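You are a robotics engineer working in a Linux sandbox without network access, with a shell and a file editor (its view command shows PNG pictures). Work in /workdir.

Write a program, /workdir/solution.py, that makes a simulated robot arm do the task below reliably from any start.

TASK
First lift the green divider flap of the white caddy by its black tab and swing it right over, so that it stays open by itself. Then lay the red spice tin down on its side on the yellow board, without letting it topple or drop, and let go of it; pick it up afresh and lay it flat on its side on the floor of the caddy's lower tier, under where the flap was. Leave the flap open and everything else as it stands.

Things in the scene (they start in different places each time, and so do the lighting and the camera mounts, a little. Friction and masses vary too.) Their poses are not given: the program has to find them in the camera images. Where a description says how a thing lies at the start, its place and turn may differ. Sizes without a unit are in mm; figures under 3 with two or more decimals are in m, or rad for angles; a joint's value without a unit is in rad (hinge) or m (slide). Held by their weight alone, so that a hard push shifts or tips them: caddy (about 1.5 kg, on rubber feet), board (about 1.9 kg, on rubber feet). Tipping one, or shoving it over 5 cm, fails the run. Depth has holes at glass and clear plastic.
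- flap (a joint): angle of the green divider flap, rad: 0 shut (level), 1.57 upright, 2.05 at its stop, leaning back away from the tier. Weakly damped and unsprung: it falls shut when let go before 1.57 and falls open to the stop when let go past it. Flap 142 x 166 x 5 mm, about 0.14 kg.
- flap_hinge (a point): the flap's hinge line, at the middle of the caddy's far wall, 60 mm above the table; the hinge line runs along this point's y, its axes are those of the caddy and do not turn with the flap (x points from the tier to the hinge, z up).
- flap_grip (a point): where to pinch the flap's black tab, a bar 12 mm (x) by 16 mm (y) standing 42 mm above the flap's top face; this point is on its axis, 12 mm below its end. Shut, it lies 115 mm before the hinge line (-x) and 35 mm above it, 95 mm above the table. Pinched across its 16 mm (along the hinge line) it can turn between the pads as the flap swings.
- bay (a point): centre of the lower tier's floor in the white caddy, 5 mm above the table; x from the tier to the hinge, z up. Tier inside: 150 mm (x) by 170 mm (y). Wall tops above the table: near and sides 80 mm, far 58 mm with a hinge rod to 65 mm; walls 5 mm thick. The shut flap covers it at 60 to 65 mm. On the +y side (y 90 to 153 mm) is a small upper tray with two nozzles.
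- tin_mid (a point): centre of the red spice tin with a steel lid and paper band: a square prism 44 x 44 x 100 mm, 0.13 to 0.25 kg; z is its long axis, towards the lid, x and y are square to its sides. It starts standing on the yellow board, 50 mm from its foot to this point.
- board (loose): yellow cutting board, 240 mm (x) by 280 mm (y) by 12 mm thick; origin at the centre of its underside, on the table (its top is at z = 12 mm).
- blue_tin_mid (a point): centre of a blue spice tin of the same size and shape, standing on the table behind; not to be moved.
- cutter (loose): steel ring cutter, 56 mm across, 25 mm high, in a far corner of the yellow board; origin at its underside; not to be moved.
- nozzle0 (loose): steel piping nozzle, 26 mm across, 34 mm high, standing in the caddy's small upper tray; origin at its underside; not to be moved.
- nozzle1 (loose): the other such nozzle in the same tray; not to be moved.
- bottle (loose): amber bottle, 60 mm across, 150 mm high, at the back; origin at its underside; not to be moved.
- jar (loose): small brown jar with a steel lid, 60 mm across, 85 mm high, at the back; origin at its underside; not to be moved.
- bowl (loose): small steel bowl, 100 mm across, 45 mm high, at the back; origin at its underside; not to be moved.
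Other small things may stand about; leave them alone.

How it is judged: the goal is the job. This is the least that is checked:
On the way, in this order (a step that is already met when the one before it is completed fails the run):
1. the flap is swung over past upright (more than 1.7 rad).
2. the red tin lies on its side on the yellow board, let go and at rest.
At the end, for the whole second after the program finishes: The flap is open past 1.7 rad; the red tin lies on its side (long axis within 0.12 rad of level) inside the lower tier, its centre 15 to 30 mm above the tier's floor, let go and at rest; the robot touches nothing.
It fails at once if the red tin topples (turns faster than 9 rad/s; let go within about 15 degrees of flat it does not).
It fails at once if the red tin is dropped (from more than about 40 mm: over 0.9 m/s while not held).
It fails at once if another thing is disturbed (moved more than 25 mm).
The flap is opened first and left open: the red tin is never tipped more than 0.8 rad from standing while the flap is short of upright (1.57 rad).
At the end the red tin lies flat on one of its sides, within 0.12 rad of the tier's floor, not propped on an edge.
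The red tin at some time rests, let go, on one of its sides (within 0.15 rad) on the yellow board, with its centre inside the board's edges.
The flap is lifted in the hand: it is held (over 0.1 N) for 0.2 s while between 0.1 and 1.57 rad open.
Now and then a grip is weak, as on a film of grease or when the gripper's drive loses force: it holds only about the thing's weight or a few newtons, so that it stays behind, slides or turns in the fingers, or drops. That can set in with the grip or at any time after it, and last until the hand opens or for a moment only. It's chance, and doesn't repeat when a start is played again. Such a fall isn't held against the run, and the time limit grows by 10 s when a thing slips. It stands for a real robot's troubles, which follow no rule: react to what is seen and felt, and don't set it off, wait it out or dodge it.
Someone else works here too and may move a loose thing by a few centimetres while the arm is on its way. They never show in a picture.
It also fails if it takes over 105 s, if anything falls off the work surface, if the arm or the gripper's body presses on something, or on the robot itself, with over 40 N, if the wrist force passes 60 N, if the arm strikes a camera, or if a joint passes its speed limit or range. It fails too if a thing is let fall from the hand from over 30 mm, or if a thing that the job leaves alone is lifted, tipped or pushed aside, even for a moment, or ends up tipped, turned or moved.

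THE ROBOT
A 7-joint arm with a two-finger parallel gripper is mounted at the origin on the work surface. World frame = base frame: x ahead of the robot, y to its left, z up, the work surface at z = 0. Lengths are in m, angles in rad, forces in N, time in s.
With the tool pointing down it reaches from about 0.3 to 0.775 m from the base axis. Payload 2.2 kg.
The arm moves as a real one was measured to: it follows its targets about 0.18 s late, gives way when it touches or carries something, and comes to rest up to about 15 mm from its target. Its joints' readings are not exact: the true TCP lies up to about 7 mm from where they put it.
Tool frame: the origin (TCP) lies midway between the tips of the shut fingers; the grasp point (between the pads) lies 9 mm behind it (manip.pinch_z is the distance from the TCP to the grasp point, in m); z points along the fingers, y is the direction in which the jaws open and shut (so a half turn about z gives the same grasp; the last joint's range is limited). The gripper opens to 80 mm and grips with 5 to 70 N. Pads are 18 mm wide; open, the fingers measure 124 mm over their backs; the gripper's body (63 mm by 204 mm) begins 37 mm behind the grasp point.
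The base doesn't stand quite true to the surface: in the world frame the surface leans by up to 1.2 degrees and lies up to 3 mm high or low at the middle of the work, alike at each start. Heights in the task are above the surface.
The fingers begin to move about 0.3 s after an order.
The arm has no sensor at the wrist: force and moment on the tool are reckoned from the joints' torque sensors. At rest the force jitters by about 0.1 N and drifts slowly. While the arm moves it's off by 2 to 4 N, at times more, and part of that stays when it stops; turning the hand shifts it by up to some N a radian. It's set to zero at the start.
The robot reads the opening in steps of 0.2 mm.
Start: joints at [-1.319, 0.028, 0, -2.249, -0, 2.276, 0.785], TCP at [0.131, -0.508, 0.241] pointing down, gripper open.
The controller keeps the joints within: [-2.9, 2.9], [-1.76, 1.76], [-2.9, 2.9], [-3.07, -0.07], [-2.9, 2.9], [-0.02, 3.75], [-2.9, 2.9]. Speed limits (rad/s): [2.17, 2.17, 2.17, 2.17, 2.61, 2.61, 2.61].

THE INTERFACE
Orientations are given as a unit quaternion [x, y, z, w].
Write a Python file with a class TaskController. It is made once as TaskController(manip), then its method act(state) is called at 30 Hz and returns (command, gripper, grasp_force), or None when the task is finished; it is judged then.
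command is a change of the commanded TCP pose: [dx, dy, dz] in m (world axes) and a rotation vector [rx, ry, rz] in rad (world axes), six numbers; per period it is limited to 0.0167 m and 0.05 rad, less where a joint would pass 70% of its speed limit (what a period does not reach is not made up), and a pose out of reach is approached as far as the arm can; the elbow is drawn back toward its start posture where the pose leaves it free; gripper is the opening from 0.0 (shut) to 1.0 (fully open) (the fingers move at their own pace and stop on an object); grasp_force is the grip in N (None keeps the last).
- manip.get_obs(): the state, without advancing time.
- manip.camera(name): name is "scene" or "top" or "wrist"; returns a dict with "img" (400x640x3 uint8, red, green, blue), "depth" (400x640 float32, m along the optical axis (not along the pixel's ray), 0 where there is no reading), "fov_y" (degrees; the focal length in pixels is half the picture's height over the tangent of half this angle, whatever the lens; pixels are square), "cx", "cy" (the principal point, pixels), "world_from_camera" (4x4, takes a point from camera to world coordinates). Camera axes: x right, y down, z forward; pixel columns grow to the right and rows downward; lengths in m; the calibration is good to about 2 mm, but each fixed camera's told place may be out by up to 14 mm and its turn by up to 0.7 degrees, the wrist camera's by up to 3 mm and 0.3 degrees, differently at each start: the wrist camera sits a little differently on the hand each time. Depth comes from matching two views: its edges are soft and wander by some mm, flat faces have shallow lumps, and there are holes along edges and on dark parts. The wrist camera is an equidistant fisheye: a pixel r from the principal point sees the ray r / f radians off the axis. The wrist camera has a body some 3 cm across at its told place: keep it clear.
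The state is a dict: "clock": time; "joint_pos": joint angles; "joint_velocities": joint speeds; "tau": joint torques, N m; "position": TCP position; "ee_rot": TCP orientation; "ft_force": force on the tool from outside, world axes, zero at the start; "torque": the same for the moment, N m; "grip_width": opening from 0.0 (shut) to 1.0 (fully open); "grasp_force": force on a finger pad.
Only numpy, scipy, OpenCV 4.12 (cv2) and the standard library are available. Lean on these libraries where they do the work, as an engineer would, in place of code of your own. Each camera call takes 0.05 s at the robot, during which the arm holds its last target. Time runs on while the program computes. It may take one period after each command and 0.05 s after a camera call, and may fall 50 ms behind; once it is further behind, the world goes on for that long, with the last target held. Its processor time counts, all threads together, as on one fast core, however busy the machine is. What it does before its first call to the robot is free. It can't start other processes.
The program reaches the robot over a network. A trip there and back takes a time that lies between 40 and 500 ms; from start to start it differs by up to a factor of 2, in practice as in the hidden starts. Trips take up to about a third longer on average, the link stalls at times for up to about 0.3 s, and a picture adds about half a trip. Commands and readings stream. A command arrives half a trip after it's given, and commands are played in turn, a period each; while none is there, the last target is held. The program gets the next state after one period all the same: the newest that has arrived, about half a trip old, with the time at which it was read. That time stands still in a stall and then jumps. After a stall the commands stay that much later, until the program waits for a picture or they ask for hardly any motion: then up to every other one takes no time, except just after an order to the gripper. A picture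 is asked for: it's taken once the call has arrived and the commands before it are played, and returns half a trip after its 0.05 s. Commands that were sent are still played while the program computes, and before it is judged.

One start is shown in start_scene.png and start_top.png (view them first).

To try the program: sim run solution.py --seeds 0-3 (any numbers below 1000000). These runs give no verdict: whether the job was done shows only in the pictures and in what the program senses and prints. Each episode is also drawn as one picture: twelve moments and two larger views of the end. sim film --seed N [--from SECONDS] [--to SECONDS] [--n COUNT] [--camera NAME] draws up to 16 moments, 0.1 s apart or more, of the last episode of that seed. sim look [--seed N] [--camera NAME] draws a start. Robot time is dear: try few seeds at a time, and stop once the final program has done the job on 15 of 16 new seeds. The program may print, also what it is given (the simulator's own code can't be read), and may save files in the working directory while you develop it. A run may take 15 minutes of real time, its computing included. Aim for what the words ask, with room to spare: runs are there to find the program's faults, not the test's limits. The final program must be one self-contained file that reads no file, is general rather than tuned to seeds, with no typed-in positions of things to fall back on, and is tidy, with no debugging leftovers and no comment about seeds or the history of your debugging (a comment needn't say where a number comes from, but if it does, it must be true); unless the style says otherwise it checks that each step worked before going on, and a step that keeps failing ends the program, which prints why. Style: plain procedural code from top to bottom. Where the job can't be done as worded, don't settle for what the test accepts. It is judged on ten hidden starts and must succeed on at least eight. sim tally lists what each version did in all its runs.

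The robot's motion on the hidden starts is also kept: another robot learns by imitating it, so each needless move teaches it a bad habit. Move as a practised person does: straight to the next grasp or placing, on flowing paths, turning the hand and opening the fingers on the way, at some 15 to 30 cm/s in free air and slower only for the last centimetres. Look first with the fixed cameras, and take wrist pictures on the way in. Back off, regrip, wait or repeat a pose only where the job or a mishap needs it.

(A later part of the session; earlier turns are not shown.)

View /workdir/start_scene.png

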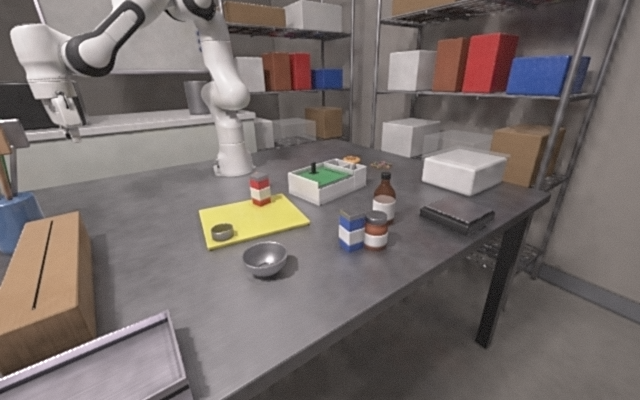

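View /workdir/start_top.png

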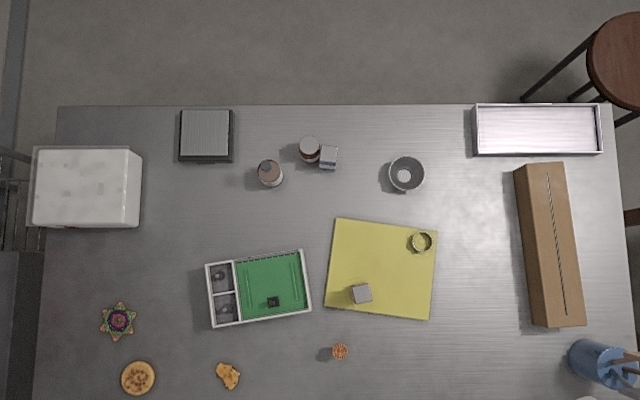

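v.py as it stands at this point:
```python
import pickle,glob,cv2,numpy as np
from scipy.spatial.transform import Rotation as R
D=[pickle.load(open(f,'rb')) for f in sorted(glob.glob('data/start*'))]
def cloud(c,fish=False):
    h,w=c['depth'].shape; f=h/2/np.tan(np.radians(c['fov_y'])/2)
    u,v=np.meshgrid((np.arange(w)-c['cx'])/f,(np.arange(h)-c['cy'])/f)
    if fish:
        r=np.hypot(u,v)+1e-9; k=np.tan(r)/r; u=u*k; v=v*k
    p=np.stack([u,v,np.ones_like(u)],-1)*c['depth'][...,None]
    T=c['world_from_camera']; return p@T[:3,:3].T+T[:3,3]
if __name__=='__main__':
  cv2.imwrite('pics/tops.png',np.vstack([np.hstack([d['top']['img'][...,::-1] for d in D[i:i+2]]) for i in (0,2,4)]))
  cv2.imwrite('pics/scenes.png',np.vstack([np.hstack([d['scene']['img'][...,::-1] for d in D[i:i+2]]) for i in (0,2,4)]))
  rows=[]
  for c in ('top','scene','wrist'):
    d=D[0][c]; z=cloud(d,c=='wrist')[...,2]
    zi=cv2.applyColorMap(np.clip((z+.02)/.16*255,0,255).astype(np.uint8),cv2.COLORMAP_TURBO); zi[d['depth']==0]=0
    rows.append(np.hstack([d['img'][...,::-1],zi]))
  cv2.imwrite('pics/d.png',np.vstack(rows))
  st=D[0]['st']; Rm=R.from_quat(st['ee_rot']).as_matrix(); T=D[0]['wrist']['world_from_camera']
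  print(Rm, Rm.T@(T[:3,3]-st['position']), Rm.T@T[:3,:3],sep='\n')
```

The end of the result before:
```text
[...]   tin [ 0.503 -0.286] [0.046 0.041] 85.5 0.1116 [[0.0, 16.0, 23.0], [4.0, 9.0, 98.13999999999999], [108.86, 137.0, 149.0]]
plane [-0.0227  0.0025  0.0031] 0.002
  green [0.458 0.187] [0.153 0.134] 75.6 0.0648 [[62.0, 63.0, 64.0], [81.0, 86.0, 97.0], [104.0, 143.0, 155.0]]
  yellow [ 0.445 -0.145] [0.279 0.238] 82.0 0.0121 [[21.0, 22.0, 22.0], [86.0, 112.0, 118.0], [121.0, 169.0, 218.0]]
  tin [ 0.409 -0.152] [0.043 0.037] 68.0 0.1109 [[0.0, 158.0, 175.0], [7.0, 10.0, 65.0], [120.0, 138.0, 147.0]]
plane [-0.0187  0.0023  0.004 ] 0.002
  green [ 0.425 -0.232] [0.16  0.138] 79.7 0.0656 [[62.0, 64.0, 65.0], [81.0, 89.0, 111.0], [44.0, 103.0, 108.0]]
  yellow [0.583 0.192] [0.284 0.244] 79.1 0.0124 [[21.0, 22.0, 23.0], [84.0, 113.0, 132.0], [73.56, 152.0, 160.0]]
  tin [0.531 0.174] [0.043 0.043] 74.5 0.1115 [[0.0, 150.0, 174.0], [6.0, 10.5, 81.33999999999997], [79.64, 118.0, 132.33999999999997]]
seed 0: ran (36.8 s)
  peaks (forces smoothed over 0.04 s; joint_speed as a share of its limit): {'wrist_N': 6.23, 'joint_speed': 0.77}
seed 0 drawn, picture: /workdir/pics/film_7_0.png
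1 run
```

```bash
cd /workdir; cat > t2.py <<'E'
from v import *
np.set_printoptions(precision=3,suppress=True,linewidth=200)
log,pics=pickle.load(open('data/p2.pkl','rb'))
for i,(st,p,q,g) in enumerate(log):
    if i%8==0: print(i,'%.2f'%st['clock'],p,((st['position']-p)*1000).round(1),np.degrees((R.from_quat(st['ee_rot'])*R.from_quat(q).inv()).as_rotvec()).round(1),st['joint_pos'].round(2),st['ft_force'].round(1),g,round(st['grip_width'],2),round(st['grasp_force'],1))
rows=[]
for n,d,st in pics[2:8]:
    z=cloud(d,True)[...,2]
    zi=cv2.applyColorMap(np.clip((z+.02)/.16*255,0,255).astype(np.uint8),cv2.COLORMAP_TURBO); zi[d['depth']==0]=0
    rows.append(np.hstack([d['img'][...,::-1],zi]))
cv2.imwrite('pics/d.png',np.vstack(rows[:3]));cv2.imwrite('pics/d2.png',np.vstack(rows[3:]))
E
python3 t2.py
```

View /workdir/pics/d.png

View /workdir/pics/d2.png

View /workdir/pics/film_7_0.png

```text
0 0.00 [ 0.131 -0.509  0.242] [-0. -0. -0.] [-0. -0. -0.] [-1.32  0.03  0.   -2.25  0.    2.28  0.79] [0. 0. 0.] 1.0 1.0 0.0
8 0.69 [ 0.137 -0.504  0.242] [-6.  -4.4 -0.1] [-0.  -0.  -1.1] [-1.32  0.03  0.   -2.25  0.    2.28  0.79] [-0.2 -0.5 -0. ] 1.0 1.0 0.0
16 0.96 [ 0.165 -0.484  0.243] [-31.1 -24.2  -0.6] [-0.  -0.  -5.8] [-1.32  0.03  0.   -2.25  0.    2.28  0.79] [-0.5 -0.3 -0.8] 1.0 1.0 0.0
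24 1.23 [ 0.219 -0.444  0.244] [-61.5 -54.7  -3. ] [  0.2   0.  -12.7] [-1.29  0.02  0.03 -2.25  0.    2.28  0.78] [-1.6 -1.9 -1. ] 1.0 1.0 0.0
32 1.48 [ 0.294 -0.389  0.245] [-86.8 -77.8  -4.6] [  0.5   0.3 -18.4] [-1.23 -0.01  0.08 -2.29  0.    2.28  0.76] [-4.2 -0.9 -1.9] 1.0 1.0 0.0
40 1.76 [ 0.377 -0.328  0.247] [-95.4 -83.6  -3.3] [  0.1   0.7 -20.4] [-1.13 -0.05  0.16 -2.33 -0.    2.28  0.72] [-5.1  0.5 -2.4] 1.0 1.0 0.0
48 2.02 [ 0.454 -0.271  0.248] [-93.6 -72.3  -3.6] [ -0.4   0.7 -19.5] [-1.   -0.05  0.24 -2.33 -0.    2.28  0.67] [-5.   0.4 -3.1] 1.0 1.0 0.0
56 2.29 [ 0.511 -0.229  0.249] [-80.  -47.4   1.7] [ -0.8  -0.4 -15.9] [-0.88 -0.03  0.31 -2.29 -0.    2.28  0.62] [-8.8 -0.9 -0.9] 1.0 1.0 0.0
64 2.56 [ 0.542 -0.206  0.25 ] [-51.  -23.3   2.9] [ -0.6  -0.9 -10.3] [-0.78  0.05  0.35 -2.19 -0.03  2.26  0.57] [-8.  -2.5 -1. ] 1.0 1.0 0.0
72 2.83 [ 0.55 -0.2   0.25] [-20.4  -2.9   1.2] [-0.3 -0.8 -4.7] [-0.71  0.13  0.35 -2.1  -0.06  2.24  0.54] [-9.8 -4.5  0.8] 1.0 1.0 0.0
80 3.34 [ 0.55  -0.2    0.242] [-3.3  4.8  8.8] [ 0.  -0.6 -1.7] [-0.66  0.17  0.32 -2.05 -0.06  2.22  0.52] [-9.6 -4.1 -0.8] 1.0 1.0 0.0
88 3.61 [ 0.55  -0.2    0.198] [-3.8  4.2 50.5] [ 0.  -0.4 -1.7] [-0.64  0.18  0.31 -2.05 -0.06  2.22  0.51] [-10.6  -4.3  -1.7] 1.0 1.0 0.0
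96 3.88 [ 0.55 -0.2   0.17] [-0.6  3.2 49.7] [ 0.4  0.1 -1.5] [-0.61  0.23  0.28 -2.05 -0.07  2.26  0.51] [-10.1  -3.5  -0.2] 1.0 1.0 0.0
104 4.14 [ 0.55 -0.2   0.17] [1.2 2.  5.8] [ 0.9  0.4 -1.1] [-0.58  0.31  0.24 -2.06 -0.08  2.35  0.51] [-9.3 -3.2 -0.6] 1.0 1.0 0.0
112 4.41 [ 0.55 -0.2   0.17] [ 2.1  2.  -1.1] [ 0.7  0.5 -1.1] [-0.56  0.32  0.22 -2.06 -0.08  2.36  0.51] [-9.7 -4.2 -2. ] 1.0 1.0 0.0
120 4.67 [ 0.55 -0.2   0.17] [ 2.2  1.7 -1.6] [ 0.4  0.6 -1. ] [-0.54  0.32  0.2  -2.06 -0.08  2.36  0.51] [-10.3  -3.9  -1. ] 0.5 1.0 0.0
128 5.19 [ 0.55  -0.2    0.153] [ 2.1  1.  15.2] [ 0.   0.7 -1. ] [-0.52  0.32  0.18 -2.06 -0.08  2.36  0.51] [-10.9  -4.7  -0.4] 0.5 1.0 0.0
136 5.46 [ 0.55  -0.2    0.135] [ 2.2  0.3 29. ] [-0.2  0.5 -1. ] [-0.5   0.32  0.16 -2.07 -0.08  2.38  0.51] [-10.1  -4.7   0.5] 0.5 0.9 0.0
144 5.72 [ 0.55  -0.2    0.135] [1.4 1.  6.3] [-0.1  0.6 -1. ] [-0.49  0.36  0.14 -2.07 -0.08  2.42  0.51] [-7.2 -4.9  0.1] 0.5 0.58 0.0
152 5.99 [ 0.55  -0.2    0.135] [1.4 0.5 0.8] [-0.2  0.7 -1. ] [-0.47  0.37  0.13 -2.07 -0.08  2.43  0.51] [-9.  -3.1 -0.5] 0.5 0.5 0.0
160 6.51 [ 0.55  -0.2    0.136] [ 1.4 -0.  -0.1] [-0.6  0.8 -0.9] [-0.45  0.37  0.11 -2.07 -0.08  2.43  0.51] [-8.9 -2.9 -0.6] 0.5 0.5 0.0
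168 6.77 [ 0.55  -0.2    0.175] [  1.4  -0.1 -39.4] [-0.6  0.8 -0.9] [-0.45  0.37  0.11 -2.07 -0.08  2.43  0.51] [-9.2 -2.6 -1. ] 0.5 0.5 0.0
176 7.04 [ 0.55  -0.2    0.238] [  2.9  -1.1 -88.5] [-0.9  0.3 -1. ] [-0.45  0.35  0.1  -2.07 -0.08  2.42  0.51] [-10.3  -4.3  -2.6] 0.5 0.5 0.0
184 7.31 [ 0.55 -0.2   0.25] [  3.7  -2.4 -33.3] [-1.3 -0.  -1.2] [-0.44  0.24  0.1  -2.04 -0.06  2.28  0.5 ] [-9.3 -5.  -1.5] 0.5 0.5 0.0
192 7.58 [ 0.55 -0.2   0.25] [ 0.6 -0.5  2.5] [-1.5 -0.3 -1.1] [-0.43  0.18  0.1  -2.03 -0.05  2.21  0.49] [-8.5 -2.1 -0.5] 0 0.5 0.0
200 7.84 [ 0.559 -0.2    0.25 ] [-8.8 -0.7  1.7] [-1.5 -1.6 -1.1] [-0.43  0.18  0.09 -2.03 -0.05  2.21  0.49] [-7.4 -1.9 -1.6] 0 0.5 0.0
208 8.11 [ 0.592 -0.2    0.25 ] [-42.2   1.    1.2] [-1.3 -6.5 -0.9] [-0.42  0.18  0.08 -2.02 -0.05  2.19  0.49] [-8.6 -2.7 -1. ] 0 0.42 0.0
216 8.38 [ 0.64 -0.2   0.25] [-72.    6.    4.8] [  0.  -11.1  -0. ] [-0.39  0.26  0.07 -1.88 -0.05  2.06  0.49] [-12.5  -4.6  -0.8] 0 0.1 0.0
224 8.63 [ 0.682 -0.2    0.25 ] [-75.5   8.6   6.3] [  1.1 -11.2   0.6] [-0.35  0.45  0.07 -1.58 -0.07  1.83  0.51] [-11.2  -4.5   2.2] 0 0.01 0.0
232 8.90 [ 0.699 -0.2    0.25 ] [-70.1  12.  -19. ] [ 2.3 -4.7  0.6] [-0.31  0.68  0.06 -1.25 -0.1   1.57  0.53] [-9.7 -5.8  2.6] 0 0.01 0.0
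240 9.18 [ 0.7  -0.2   0.25] [-66.7  14.8 -58.4] [3.6 4.4 0.2] [-0.28  0.92  0.04 -0.95 -0.11  1.34  0.53] [-8.9 -3.5  5.3] 0 0.01 0.0
248 9.44 [ 0.7  -0.2   0.25] [-35.3  -2.6 -32.4] [ 0.3 -0.3 -0.9] [-0.25  1.05 -0.02 -0.65 -0.09  1.27  0.53] [-8.8 -3.5  2.4] 0 0.01 0.0
256 9.71 [ 0.7  -0.2   0.25] [-24.3  -1.   10. ] [-0.8 -4.1 -1. ] [-0.24  1.05 -0.04 -0.55 -0.07  1.23  0.53] [-10.2  -6.3   2.2] 0 0.01 0.0
264 10.26 [ 0.698 -0.197  0.25 ] [-21.6  -3.9   0.9] [-1.2 -3.3 -1.3] [-0.23  1.07 -0.06 -0.53 -0.06  1.23  0.53] [-9.8 -4.7  2.7] 1 0.01 0.0
272 10.53 [ 0.687 -0.177  0.248] [ -6.2 -23.6   1. ] [-2.4 -0.5 -2.7] [-0.23  1.06 -0.06 -0.55 -0.06  1.25  0.53] [-11.   -4.5   1.9] 1 0.03 0.0
280 10.80 [ 0.66  -0.131  0.245] [ 35.2 -61.9  11.4] [-5.   2.1 -5. ] [-0.21  0.93 -0.06 -0.77 -0.05  1.43  0.53] [-9.3 -4.6 -2.3] 1 0.33 0.0
288 11.06 [ 0.622 -0.064  0.24 ] [ 100.8 -104.3   94.4] [-7.6 -0.6 -8.5] [-0.19  0.7  -0.04 -0.99 -0.03  1.68  0.52] [-9.8 -5.2 -0.8] 1 0.65 0.0
296 11.33 [0.576 0.015 0.234] [ 162.7 -131.4  197.3] [ -7.4  -5.6 -11.3] [-0.17  0.44  0.01 -1.26  0.03  1.99  0.48] [-9.9 -5.5 -4.2] 1 0.98 0.0
304 11.60 [0.533 0.091 0.228] [ 203.5 -121.4  281.4] [ -3.5 -11.6 -10.9] [-0.15  0.21  0.09 -1.54  0.19  2.36  0.36] [-10.   -8.5  -3.3] 1 1.0 0.0
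312 11.87 [0.498 0.151 0.224] [198.1 -63.  280.8] [  3.8 -12.   -6.8] [-0.07  0.04  0.18 -1.87  0.55  2.7   0.08] [-8.  -4.2 -4.5] 1 1.0 0.0
320 12.13 [0.477 0.187 0.221] [122.3 -43.1 101.6] [ 4.1  2.8 -5.6] [ 0.05 -0.    0.23 -2.28  1.04  2.9  -0.32] [-6.8 -4.1 -4.5] 1 1.0 0.0
328 12.40 [0.47  0.199 0.22 ] [ 25.7 -60.2 -12.6] [-0.3 10.7 -5.9] [ 0.14 -0.01  0.25 -2.52  1.52  3.   -0.76] [-11.   -7.1  -8.5] 1 1.0 0.0
336 12.67 [0.47 0.2  0.22] [ 12.1 -46.6  -2.5] [ 0.5  6.6 -4.3] [ 0.18 -0.05  0.25 -2.52  1.8   3.01 -1.04] [-8.4 -6.8 -6.5] 1 1.0 0.0
344 12.93 [0.47 0.2  0.22] [ 10.  -44.1  -1.2] [ 0.3  5.8 -3.5] [ 0.18 -0.06  0.25 -2.52  1.84  3.01 -1.09] [-7.2 -7.2 -4.9] 1 1.0 0.0
352 13.19 [0.47 0.2  0.22] [  9.9 -44.   -1.2] [ 0.2  5.7 -3.4] [ 0.19 -0.06  0.24 -2.52  1.84  3.01 -1.09] [-6.7 -7.4 -4.7] 1 1.0 0.0
360 13.71 [0.473 0.203 0.215] [  7.2 -47.5   4.1] [ 0.1  5.7 -3.4] [ 0.21 -0.06  0.23 -2.52  1.84  3.01 -1.1 ] [-7.5 -8.  -4.9] 1 1.0 0.0
368 13.97 [0.485 0.22  0.19 ] [ -6.7 -63.1  28. ] [ 0.3  5.6 -3.4] [ 0.21 -0.06  0.22 -2.52  1.87  3.01 -1.12] [-9.8 -6.6 -3.9] 1 1.0 0.0
376 14.24 [0.497 0.237 0.165] [-20.3 -68.5  41.6] [ 1.   5.1 -3.3] [ 0.23 -0.02  0.22 -2.48  2.04  3.02 -1.28] [-9.8 -7.7 -3.8] 1 1.0 0.0
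384 14.51 [0.5  0.24 0.16] [-10.6 -55.3  19.5] [ 1.2  5.3 -3.4] [ 0.29  0.1   0.16 -2.39  2.22  3.02 -1.48] [-9.2 -7.2 -4. ] 1 1.0 0.0
392 14.77 [0.5  0.24 0.16] [ -1.3 -48.7   2.4] [ 0.4  5.7 -3.3] [ 0.37  0.17  0.08 -2.34  2.27  3.02 -1.53] [-8.4 -5.9 -5.4] 1 1.0 0.0
400 15.03 [0.5  0.24 0.16] [  1.  -48.2   2.4] [-0.   5.4 -3.2] [ 0.43  0.17  0.02 -2.33  2.27  3.02 -1.53] [-8.8 -6.7 -5.2] 1 1.0 0.0
408 15.57 [0.5  0.24 0.16] [  1.7 -48.6   3.3] [-0.8  4.8 -3. ] [ 0.52  0.17 -0.07 -2.33  2.27  3.01 -1.53] [-9.6 -8.5 -5.8] 1 1.0 0.0
416 15.82 [0.502 0.237 0.162] [  0.5 -46.3   1.7] [-0.1  2.2 -2.2] [ 0.54  0.17 -0.08 -2.33  2.27  3.01 -1.53] [-9.4 -7.6 -6.4] 1 1.0 0.0
424 16.09 [0.506 0.229 0.167] [ -0.7 -39.2  -1.8] [ 2.2 -4.5  0. ] [ 0.55  0.18 -0.1  -2.33  2.19  3.02 -1.44] [-10.1  -4.6  -6.2] 1 1.0 0.0
432 16.37 [0.514 0.215 0.176] [  2.4 -28.5  -5.6] [  4.2 -13.2   3.4] [ 0.54  0.18 -0.06 -2.35  1.79  3.06 -1.01] [-11.8  -7.1  -4.6] 1 1.0 0.0
440 16.63 [0.523 0.198 0.188] [  0.3 -14.3 -16.9] [  7.2 -24.8   7.4] [ 0.53  0.18 -0.07 -2.39  1.35  3.06 -0.55] [-11.2  -4.7  -4.9] 1 1.0 0.0
448 16.89 [0.533 0.181 0.2  ] [ -2.3  -2.3 -28. ] [ 10.8 -36.5  11.4] [ 0.56  0.17 -0.15 -2.41  0.94  3.   -0.15] [-8.6 -8.2 -3.5] 1 1.0 0.0
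456 17.17 [0.541 0.165 0.21 ] [-16.    2.6 -32.3] [ 12.7 -38.7  12.6] [ 0.62  0.15 -0.3  -2.38  0.47  2.73  0.32] [-10.9  -6.   -4.2] 1 1.0 0.0
464 17.43 [0.547 0.155 0.217] [-23.6  -3.1 -17.5] [ 11.8 -33.9   9.8] [ 0.6   0.16 -0.36 -2.21  0.29  2.34  0.57] [-11.3  -6.4  -0.3] 1 1.0 0.0
472 17.70 [0.55  0.151 0.22 ] [-19.3 -13.9  -9.1] [  9.  -26.9   6.7] [ 0.55  0.26 -0.36 -2.01  0.25  2.03  0.68] [-10.8  -2.9   1.5] 1 1.0 0.0
480 17.97 [0.55 0.15 0.22] [-12.1 -20.3  -9.6] [  6.5 -20.7   4.6] [ 0.5   0.35 -0.33 -1.87  0.23  1.86  0.73] [-8.9 -5.2  3.2] 1 1.0 0.0
488 18.23 [0.55 0.15 0.22] [ -7.4 -21.6 -10.3] [  5.4 -18.6   3.9] [ 0.46  0.38 -0.3  -1.81  0.22  1.8   0.76] [-11.2  -5.6   1.6] 1 1.0 0.0
496 18.50 [0.55 0.15 0.22] [ -6.1 -21.4  -9.8] [  5.3 -18.4   3.8] [ 0.42  0.39 -0.26 -1.8   0.21  1.8   0.77] [-10.1  -6.7   2.7] 1 1.0 0.0
504 19.07 [0.55 0.15 0.22] [ -5.6 -21.4 -10.6] [  5.1 -18.1   3.7] [ 0.37  0.39 -0.2  -1.8   0.19  1.8   0.78] [-9.4 -6.9  2. ] 1 1.0 0.0
512 19.33 [0.55 0.15 0.22] [ -5.5 -21.2 -10.7] [  3.5 -16.    1.5] [ 0.37  0.39 -0.19 -1.8   0.18  1.8   0.78] [-10.2  -6.2   1.7] 1 1.0 0.0
520 19.59 [0.55 0.15 0.22] [ -3.6 -20.1 -11.4] [ -1.  -10.1  -5.1] [ 0.34  0.39 -0.17 -1.8   0.18  1.81  0.78] [-9.2 -3.3  2.4] 1 1.0 0.0
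528 19.87 [0.55 0.15 0.22] [  8.2 -19.6 -12. ] [ -5.4  -4.2 -11.9] [ 0.31  0.36 -0.13 -1.83  0.18  1.91  0.68] [-11.   -5.    0.6] 1 1.0 0.0
536 20.13 [0.55 0.15 0.22] [ 12.3 -19.  -11.9] [ -6.2   1.6 -16.9] [ 0.25  0.29 -0.08 -1.96  0.26  2.09  0.42] [-11.3  -6.    1.1] 1 1.0 0.0
544 20.39 [0.55 0.15 0.22] [ 10.2 -18.1 -11. ] [ -4.5   7.4 -19.9] [ 0.18  0.22 -0.04 -2.09  0.48  2.26  0.01] [-9.1 -7.6  0.5] 1 1.0 0.0
552 20.67 [0.55 0.15 0.22] [  5.4 -19.8 -11.6] [ -2.2  12.2 -20.5] [ 0.1   0.19  0.   -2.17  0.76  2.31 -0.46] [-9.3 -8.1 -3.3] 1 1.0 0.0
560 20.93 [0.55 0.15 0.22] [  1.  -22.2 -10.8] [  1.3  12.2 -16.5] [ 0.03  0.19  0.03 -2.2   1.    2.25 -0.91] [-9.6 -9.1 -6.3] 1 1.0 0.0
568 21.19 [0.55 0.15 0.22] [ -5.4 -25.1  -8.6] [ 5.8  6.8 -8. ] [-0.05  0.21  0.05 -2.2   1.12  2.13 -1.28] [-6.6 -9.6 -4.6] 1 1.0 0.0
576 21.47 [0.55 0.15 0.22] [-10.6 -25.6 -11.2] [ 9.7  2.4 -2.4] [-0.1   0.23  0.07 -2.2   1.16  2.05 -1.47] [-6.8 -9.1 -8.2] 1 1.0 0.0
584 21.73 [0.55 0.15 0.22] [ -9.8 -24.6 -10.9] [10.8  0.9 -0.7] [-0.12  0.25  0.08 -2.19  1.16  2.03 -1.51] [-5.4 -9.2 -8.3] 1 1.0 0.0
592 22.00 [0.55 0.15 0.22] [ -9.5 -23.5  -9.9] [11.   0.7 -0.4] [-0.14  0.25  0.1  -2.19  1.16  2.03 -1.52] [-6.2 -9.6 -6.7] 1 1.0 0.0
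600 22.51 [0.55 0.15 0.22] [ -9.3 -23.3  -9. ] [11.4  0.6 -0.5] [-0.16  0.25  0.12 -2.19  1.16  2.03 -1.52] [-6.  -8.8 -6.9] 1 1.0 0.0
608 22.77 [0.55 0.15 0.22] [ -9.4 -23.1  -8.8] [14.3  0.4 -0.5] [-0.16  0.25  0.13 -2.19  1.16  2.03 -1.52] [-5.4 -9.3 -7.4] 1 1.0 0.0
616 23.04 [0.55 0.15 0.22] [ -7.9 -22.2  -9.2] [22.1 -0.6 -0.6] [-0.17  0.25  0.14 -2.19  1.16  2.04 -1.52] [ -6.5 -12.3  -6.2] 1 1.0 0.0
624 23.31 [0.55 0.15 0.22] [ -5.1 -25.5 -16.4] [30.2 -1.9  0.1] [-0.16  0.24  0.15 -2.19  1.09  2.12 -1.48] [ -5.5 -10.3  -6.5] 1 1.0 0.0
632 23.57 [0.55 0.15 0.22] [ -2.4 -25.5 -16.4] [35.3 -1.9  0.7] [-0.1   0.2   0.16 -2.19  0.88  2.25 -1.29] [ -5.9 -15.1  -6.4] 1 1.0 0.0
640 23.81 [0.55 0.15 0.22] [ -2.4 -22.1 -14. ] [38.8 -1.7  1.2] [-0.02  0.18  0.15 -2.19  0.56  2.35 -1.01] [ -5.3 -13.6  -3.7] 1 1.0 0.0
648 24.06 [0.55 0.15 0.22] [ -6.  -19.7 -13.3] [37.8 -1.7  1.3] [ 0.09  0.17  0.12 -2.18  0.16  2.36 -0.65] [ -5.6 -15.9  -4.1] 1 1.0 0.0
656 24.38 [0.55 0.15 0.22] [-11.1 -16.8  -8.1] [33.1 -2.1  1. ] [ 0.2   0.17  0.08 -2.13 -0.18  2.26 -0.34] [ -4.9 -15.4   1.8] 1 1.0 0.0
664 24.64 [0.55 0.15 0.22] [-10.8 -24.9  -8. ] [30.9 -1.9  0.4] [ 0.24  0.2   0.06 -2.09 -0.3   2.18 -0.24] [ -8.2 -14.9   2.4] 1 1.0 0.0
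672 24.91 [0.55 0.15 0.22] [-12.3 -21.1  -9. ] [21.3 -1.   0.4] [ 0.32  0.25  0.03 -2.03 -0.45  2.04 -0.12] [ -7.  -14.    3.2] 1 1.0 0.0
680 25.18 [0.55 0.15 0.22] [-10.4 -20.  -10.6] [16.  -0.7  0.2] [ 0.37  0.29  0.01 -1.98 -0.51  1.97 -0.07] [ -6.5 -14.    1.7] 1 1.0 0.0
688 25.44 [0.55 0.15 0.22] [ -8.2 -21.1 -10.5] [14.8 -0.8 -0.1] [ 0.4   0.3  -0.01 -1.97 -0.51  1.95 -0.06] [ -5.9 -13.4   3.1] 1 1.0 0.0
696 26.18 [0.55 0.15 0.22] [ -7.3 -22.4  -9.1] [14.2 -1.   0.1] [ 0.43  0.3  -0.05 -1.96 -0.51  1.95 -0.06] [ -6.5 -14.1   5.5] 1 1.0 0.0
704 26.44 [0.55  0.15  0.219] [ -7.2 -22.6  -8.4] [13.1 -0.3  2.6] [ 0.44  0.3  -0.05 -1.96 -0.51  1.95 -0.06] [ -7.2 -14.9   5.2] 1 1.0 0.0
712 26.71 [0.55  0.15  0.218] [ -6.5 -24.6  -6.1] [9.7 1.4 9.2] [ 0.44  0.3  -0.06 -1.96 -0.51  1.95 -0.04] [ -7.4 -13.6   2.7] 1 1.0 0.0
720 26.92 [0.55  0.15  0.215] [ -6.2 -25.5  -4. ] [ 5.   3.6 18.2] [ 0.45  0.3  -0.07 -1.96 -0.49  1.96  0.01] [ -7.7 -13.9   2. ] 1 1.0 0.0
728 27.23 [0.55  0.15  0.211] [ -2.2 -24.8  -3.1] [ 0.7  4.1 25.6] [ 0.45  0.3  -0.1  -1.96 -0.42  2.    0.12] [ -7.7 -11.8   1.8] 1 1.0 0.0
736 27.52 [0.55  0.15  0.207] [  2.9 -20.1  -1.7] [-4.4  5.  33. ] [ 0.44  0.3  -0.12 -1.97 -0.36  2.05  0.25] [ -9.  -11.6   2.7] 1 1.0 0.0
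744 27.77 [0.55  0.15  0.203] [  8.4 -19.8  -4.3] [-6.9  2.6 32.3] [ 0.43  0.28 -0.14 -2.01 -0.26  2.16  0.43] [-11.5 -11.    0.5] 1 1.0 0.0
752 28.04 [0.55  0.15  0.201] [  9.8 -20.7  -6.1] [-7.  -1.6 25.4] [ 0.41  0.24 -0.15 -2.1  -0.18  2.32  0.65] [-9.6 -7.7  1. ] 1 1.0 0.0
760 28.31 [0.55 0.15 0.2 ] [  8.5 -20.6  -9. ] [-5.1 -6.3 15.5] [ 0.4   0.2  -0.15 -2.19 -0.12  2.49  0.85] [-10.3  -6.1  -0.8] 1 1.0 0.0
768 28.42 [0.55 0.15 0.2 ] [  7.6 -20.5 -10.3] [-4.1 -8.1 11.6] [ 0.4   0.19 -0.16 -2.23 -0.11  2.54  0.92] [-10.1  -5.3  -1.8] 1 1.0 0.0
776 28.85 [0.55 0.15 0.2 ] [  4.6 -21.3 -13.2] [ -1.4 -12.1   2. ] [ 0.39  0.17 -0.16 -2.29 -0.1   2.66  1.07] [-10.   -1.8  -3.1] 1 1.0 0.0
784 29.12 [0.55 0.15 0.2 ] [  4.2 -22.5 -12.9] [ -1.2 -12.4   0.9] [ 0.39  0.17 -0.15 -2.3  -0.1   2.67  1.09] [-9.7 -4.8 -1.7] 1 1.0 0.0
792 29.86 [0.55  0.15  0.198] [  4.1 -22.4 -10.6] [ -0.9 -12.4   0.6] [ 0.37  0.17 -0.13 -2.3  -0.1   2.67  1.09] [-9.3 -4.1 -2.9] 1 1.0 0.0
800 30.12 [0.55  0.15  0.197] [  3.8 -22.3 -10.3] [ -0.9 -12.4   0.6] [ 0.36  0.17 -0.13 -2.3  -0.1   2.67  1.09] [-9.3 -4.  -2.6] 1 1.0 0.0
808 30.39 [0.55  0.15  0.197] [  2.9 -22.4 -11.5] [ -0.8 -12.4   0.6] [ 0.36  0.17 -0.12 -2.31 -0.1   2.68  1.09] [-8.2 -3.6 -2.5] 1 1.0 0.0
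816 30.66 [0.55  0.15  0.194] [  2.9 -22.3  -8.6] [ -0.8 -12.4   0.6] [ 0.35  0.17 -0.12 -2.31 -0.1   2.68  1.09] [-7.9 -3.8 -2. ] 1 1.0 0.0
824 30.93 [0.55  0.15  0.194] [  2.8 -22.2  -8.7] [ -0.7 -12.4   0.5] [ 0.35  0.17 -0.11 -2.31 -0.1   2.68  1.09] [-8.3 -3.8 -0.9] 1 1.0 0.0
832 31.19 [0.55  0.15  0.193] [  1.8 -22.3  -9.4] [ -0.6 -12.4   0.5] [ 0.34  0.17 -0.11 -2.31 -0.1   2.68  1.1 ] [-7.8 -4.2 -1.5] 1 1.0 0.0
840 31.46 [0.55  0.15  0.191] [  1.7 -22.2  -7.1] [ -0.6 -12.4   0.5] [ 0.33  0.17 -0.1  -2.31 -0.1   2.68  1.1 ] [-7.7 -4.3 -1.9] 1 1.0 0.0
848 31.71 [0.55  0.15  0.191] [  1.3 -22.2  -7.7] [ -0.5 -12.4   0.4] [ 0.33  0.17 -0.09 -2.31 -0.1   2.68  1.1 ] [-7.6 -4.  -1.7] 1 1.0 0.0
856 31.82 [0.55  0.15  0.188] [  0.8 -22.2  -5.4] [ -0.5 -12.4   0.4] [ 0.33  0.17 -0.09 -2.31 -0.1   2.69  1.1 ] [-8.2 -4.3 -1.1] 1 1.0 0.0
864 32.26 [0.55  0.15  0.188] [  0.6 -22.2  -5.6] [ -0.4 -12.4   0.4] [ 0.32  0.17 -0.09 -2.32 -0.1   2.69  1.1 ] [-7.5 -4.3 -1.2] 1 1.0 0.0
872 32.52 [0.55  0.15  0.188] [ -0.3 -22.3  -6.8] [ -0.3 -12.4   0.3] [ 0.32  0.17 -0.08 -2.32 -0.1   2.69  1.1 ] [-8.7 -4.4 -2.4] 1 1.0 0.0
880 32.79 [0.553 0.15  0.188] [ -3.6 -22.3  -7.1] [ -0.3 -12.4   0.3] [ 0.31  0.17 -0.08 -2.32 -0.1   2.69  1.1 ] [-8.9 -5.3 -1.4] 1 1.0 0.0
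888 33.06 [0.553 0.15  0.188] [ -3.5 -22.3  -7.1] [ -0.3 -12.4   0.3] [ 0.31  0.17 -0.08 -2.32 -0.1   2.69  1.1 ] [-9.5 -4.9 -1.1] 1 1.0 0.0
896 33.33 [0.554 0.15  0.188] [ -4.8 -22.8  -7. ] [ -0.3 -12.4   0.2] [ 0.31  0.17 -0.07 -2.32 -0.1   2.69  1.1 ] [-8.6 -4.4 -1.2] 1 1.0 0.0
904 33.58 [0.556 0.15  0.188] [ -6.3 -22.7  -7.1] [ -0.2 -12.4   0.2] [ 0.3   0.17 -0.07 -2.32 -0.1   2.69  1.1 ] [-8.9 -4.2 -1.6] 1 1.0 0.0
912 33.86 [0.556 0.15  0.188] [ -6.2 -23.1  -7. ] [ -0.2 -12.4   0.2] [ 0.3   0.17 -0.07 -2.32 -0.1   2.69  1.1 ] [-9.2 -4.2 -1. ] 1 1.0 0.0
920 34.12 [0.559 0.15  0.188] [ -9.1 -23.3  -7.1] [ -0.2 -12.4   0.2] [ 0.3   0.17 -0.07 -2.32 -0.1   2.69  1.1 ] [-9.4 -4.7 -0.9] 1 1.0 0.0
928 34.39 [0.559 0.15  0.188] [ -9.1 -23.2  -7.1] [ -0.2 -12.4   0.2] [ 0.3   0.17 -0.07 -2.32 -0.1   2.69  1.1 ] [-9.1 -4.7 -1.2] 1 1.0 0.0
936 34.66 [0.559 0.15  0.188] [ -9.  -23.8  -7.6] [ -0.2 -12.4   0.1] [ 0.29  0.17 -0.06 -2.32 -0.1   2.7   1.1 ] [-9.3 -3.7  0.3] 1 1.0 0.0
944 34.92 [0.562 0.15  0.188] [-11.9 -23.8  -7.7] [ -0.1 -12.4   0.1] [ 0.29  0.17 -0.06 -2.32 -0.1   2.7   1.1 ] [-8.9 -4.1  0.2] 1 1.0 0.0
952 35.18 [0.562 0.15  0.188] [-10.9 -24.1  -7.8] [ -0.1 -12.4   0. ] [ 0.29  0.17 -0.06 -2.32 -0.1   2.7   1.1 ] [-9.7 -3.6 -1.3] 1 1.0 0.0
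```

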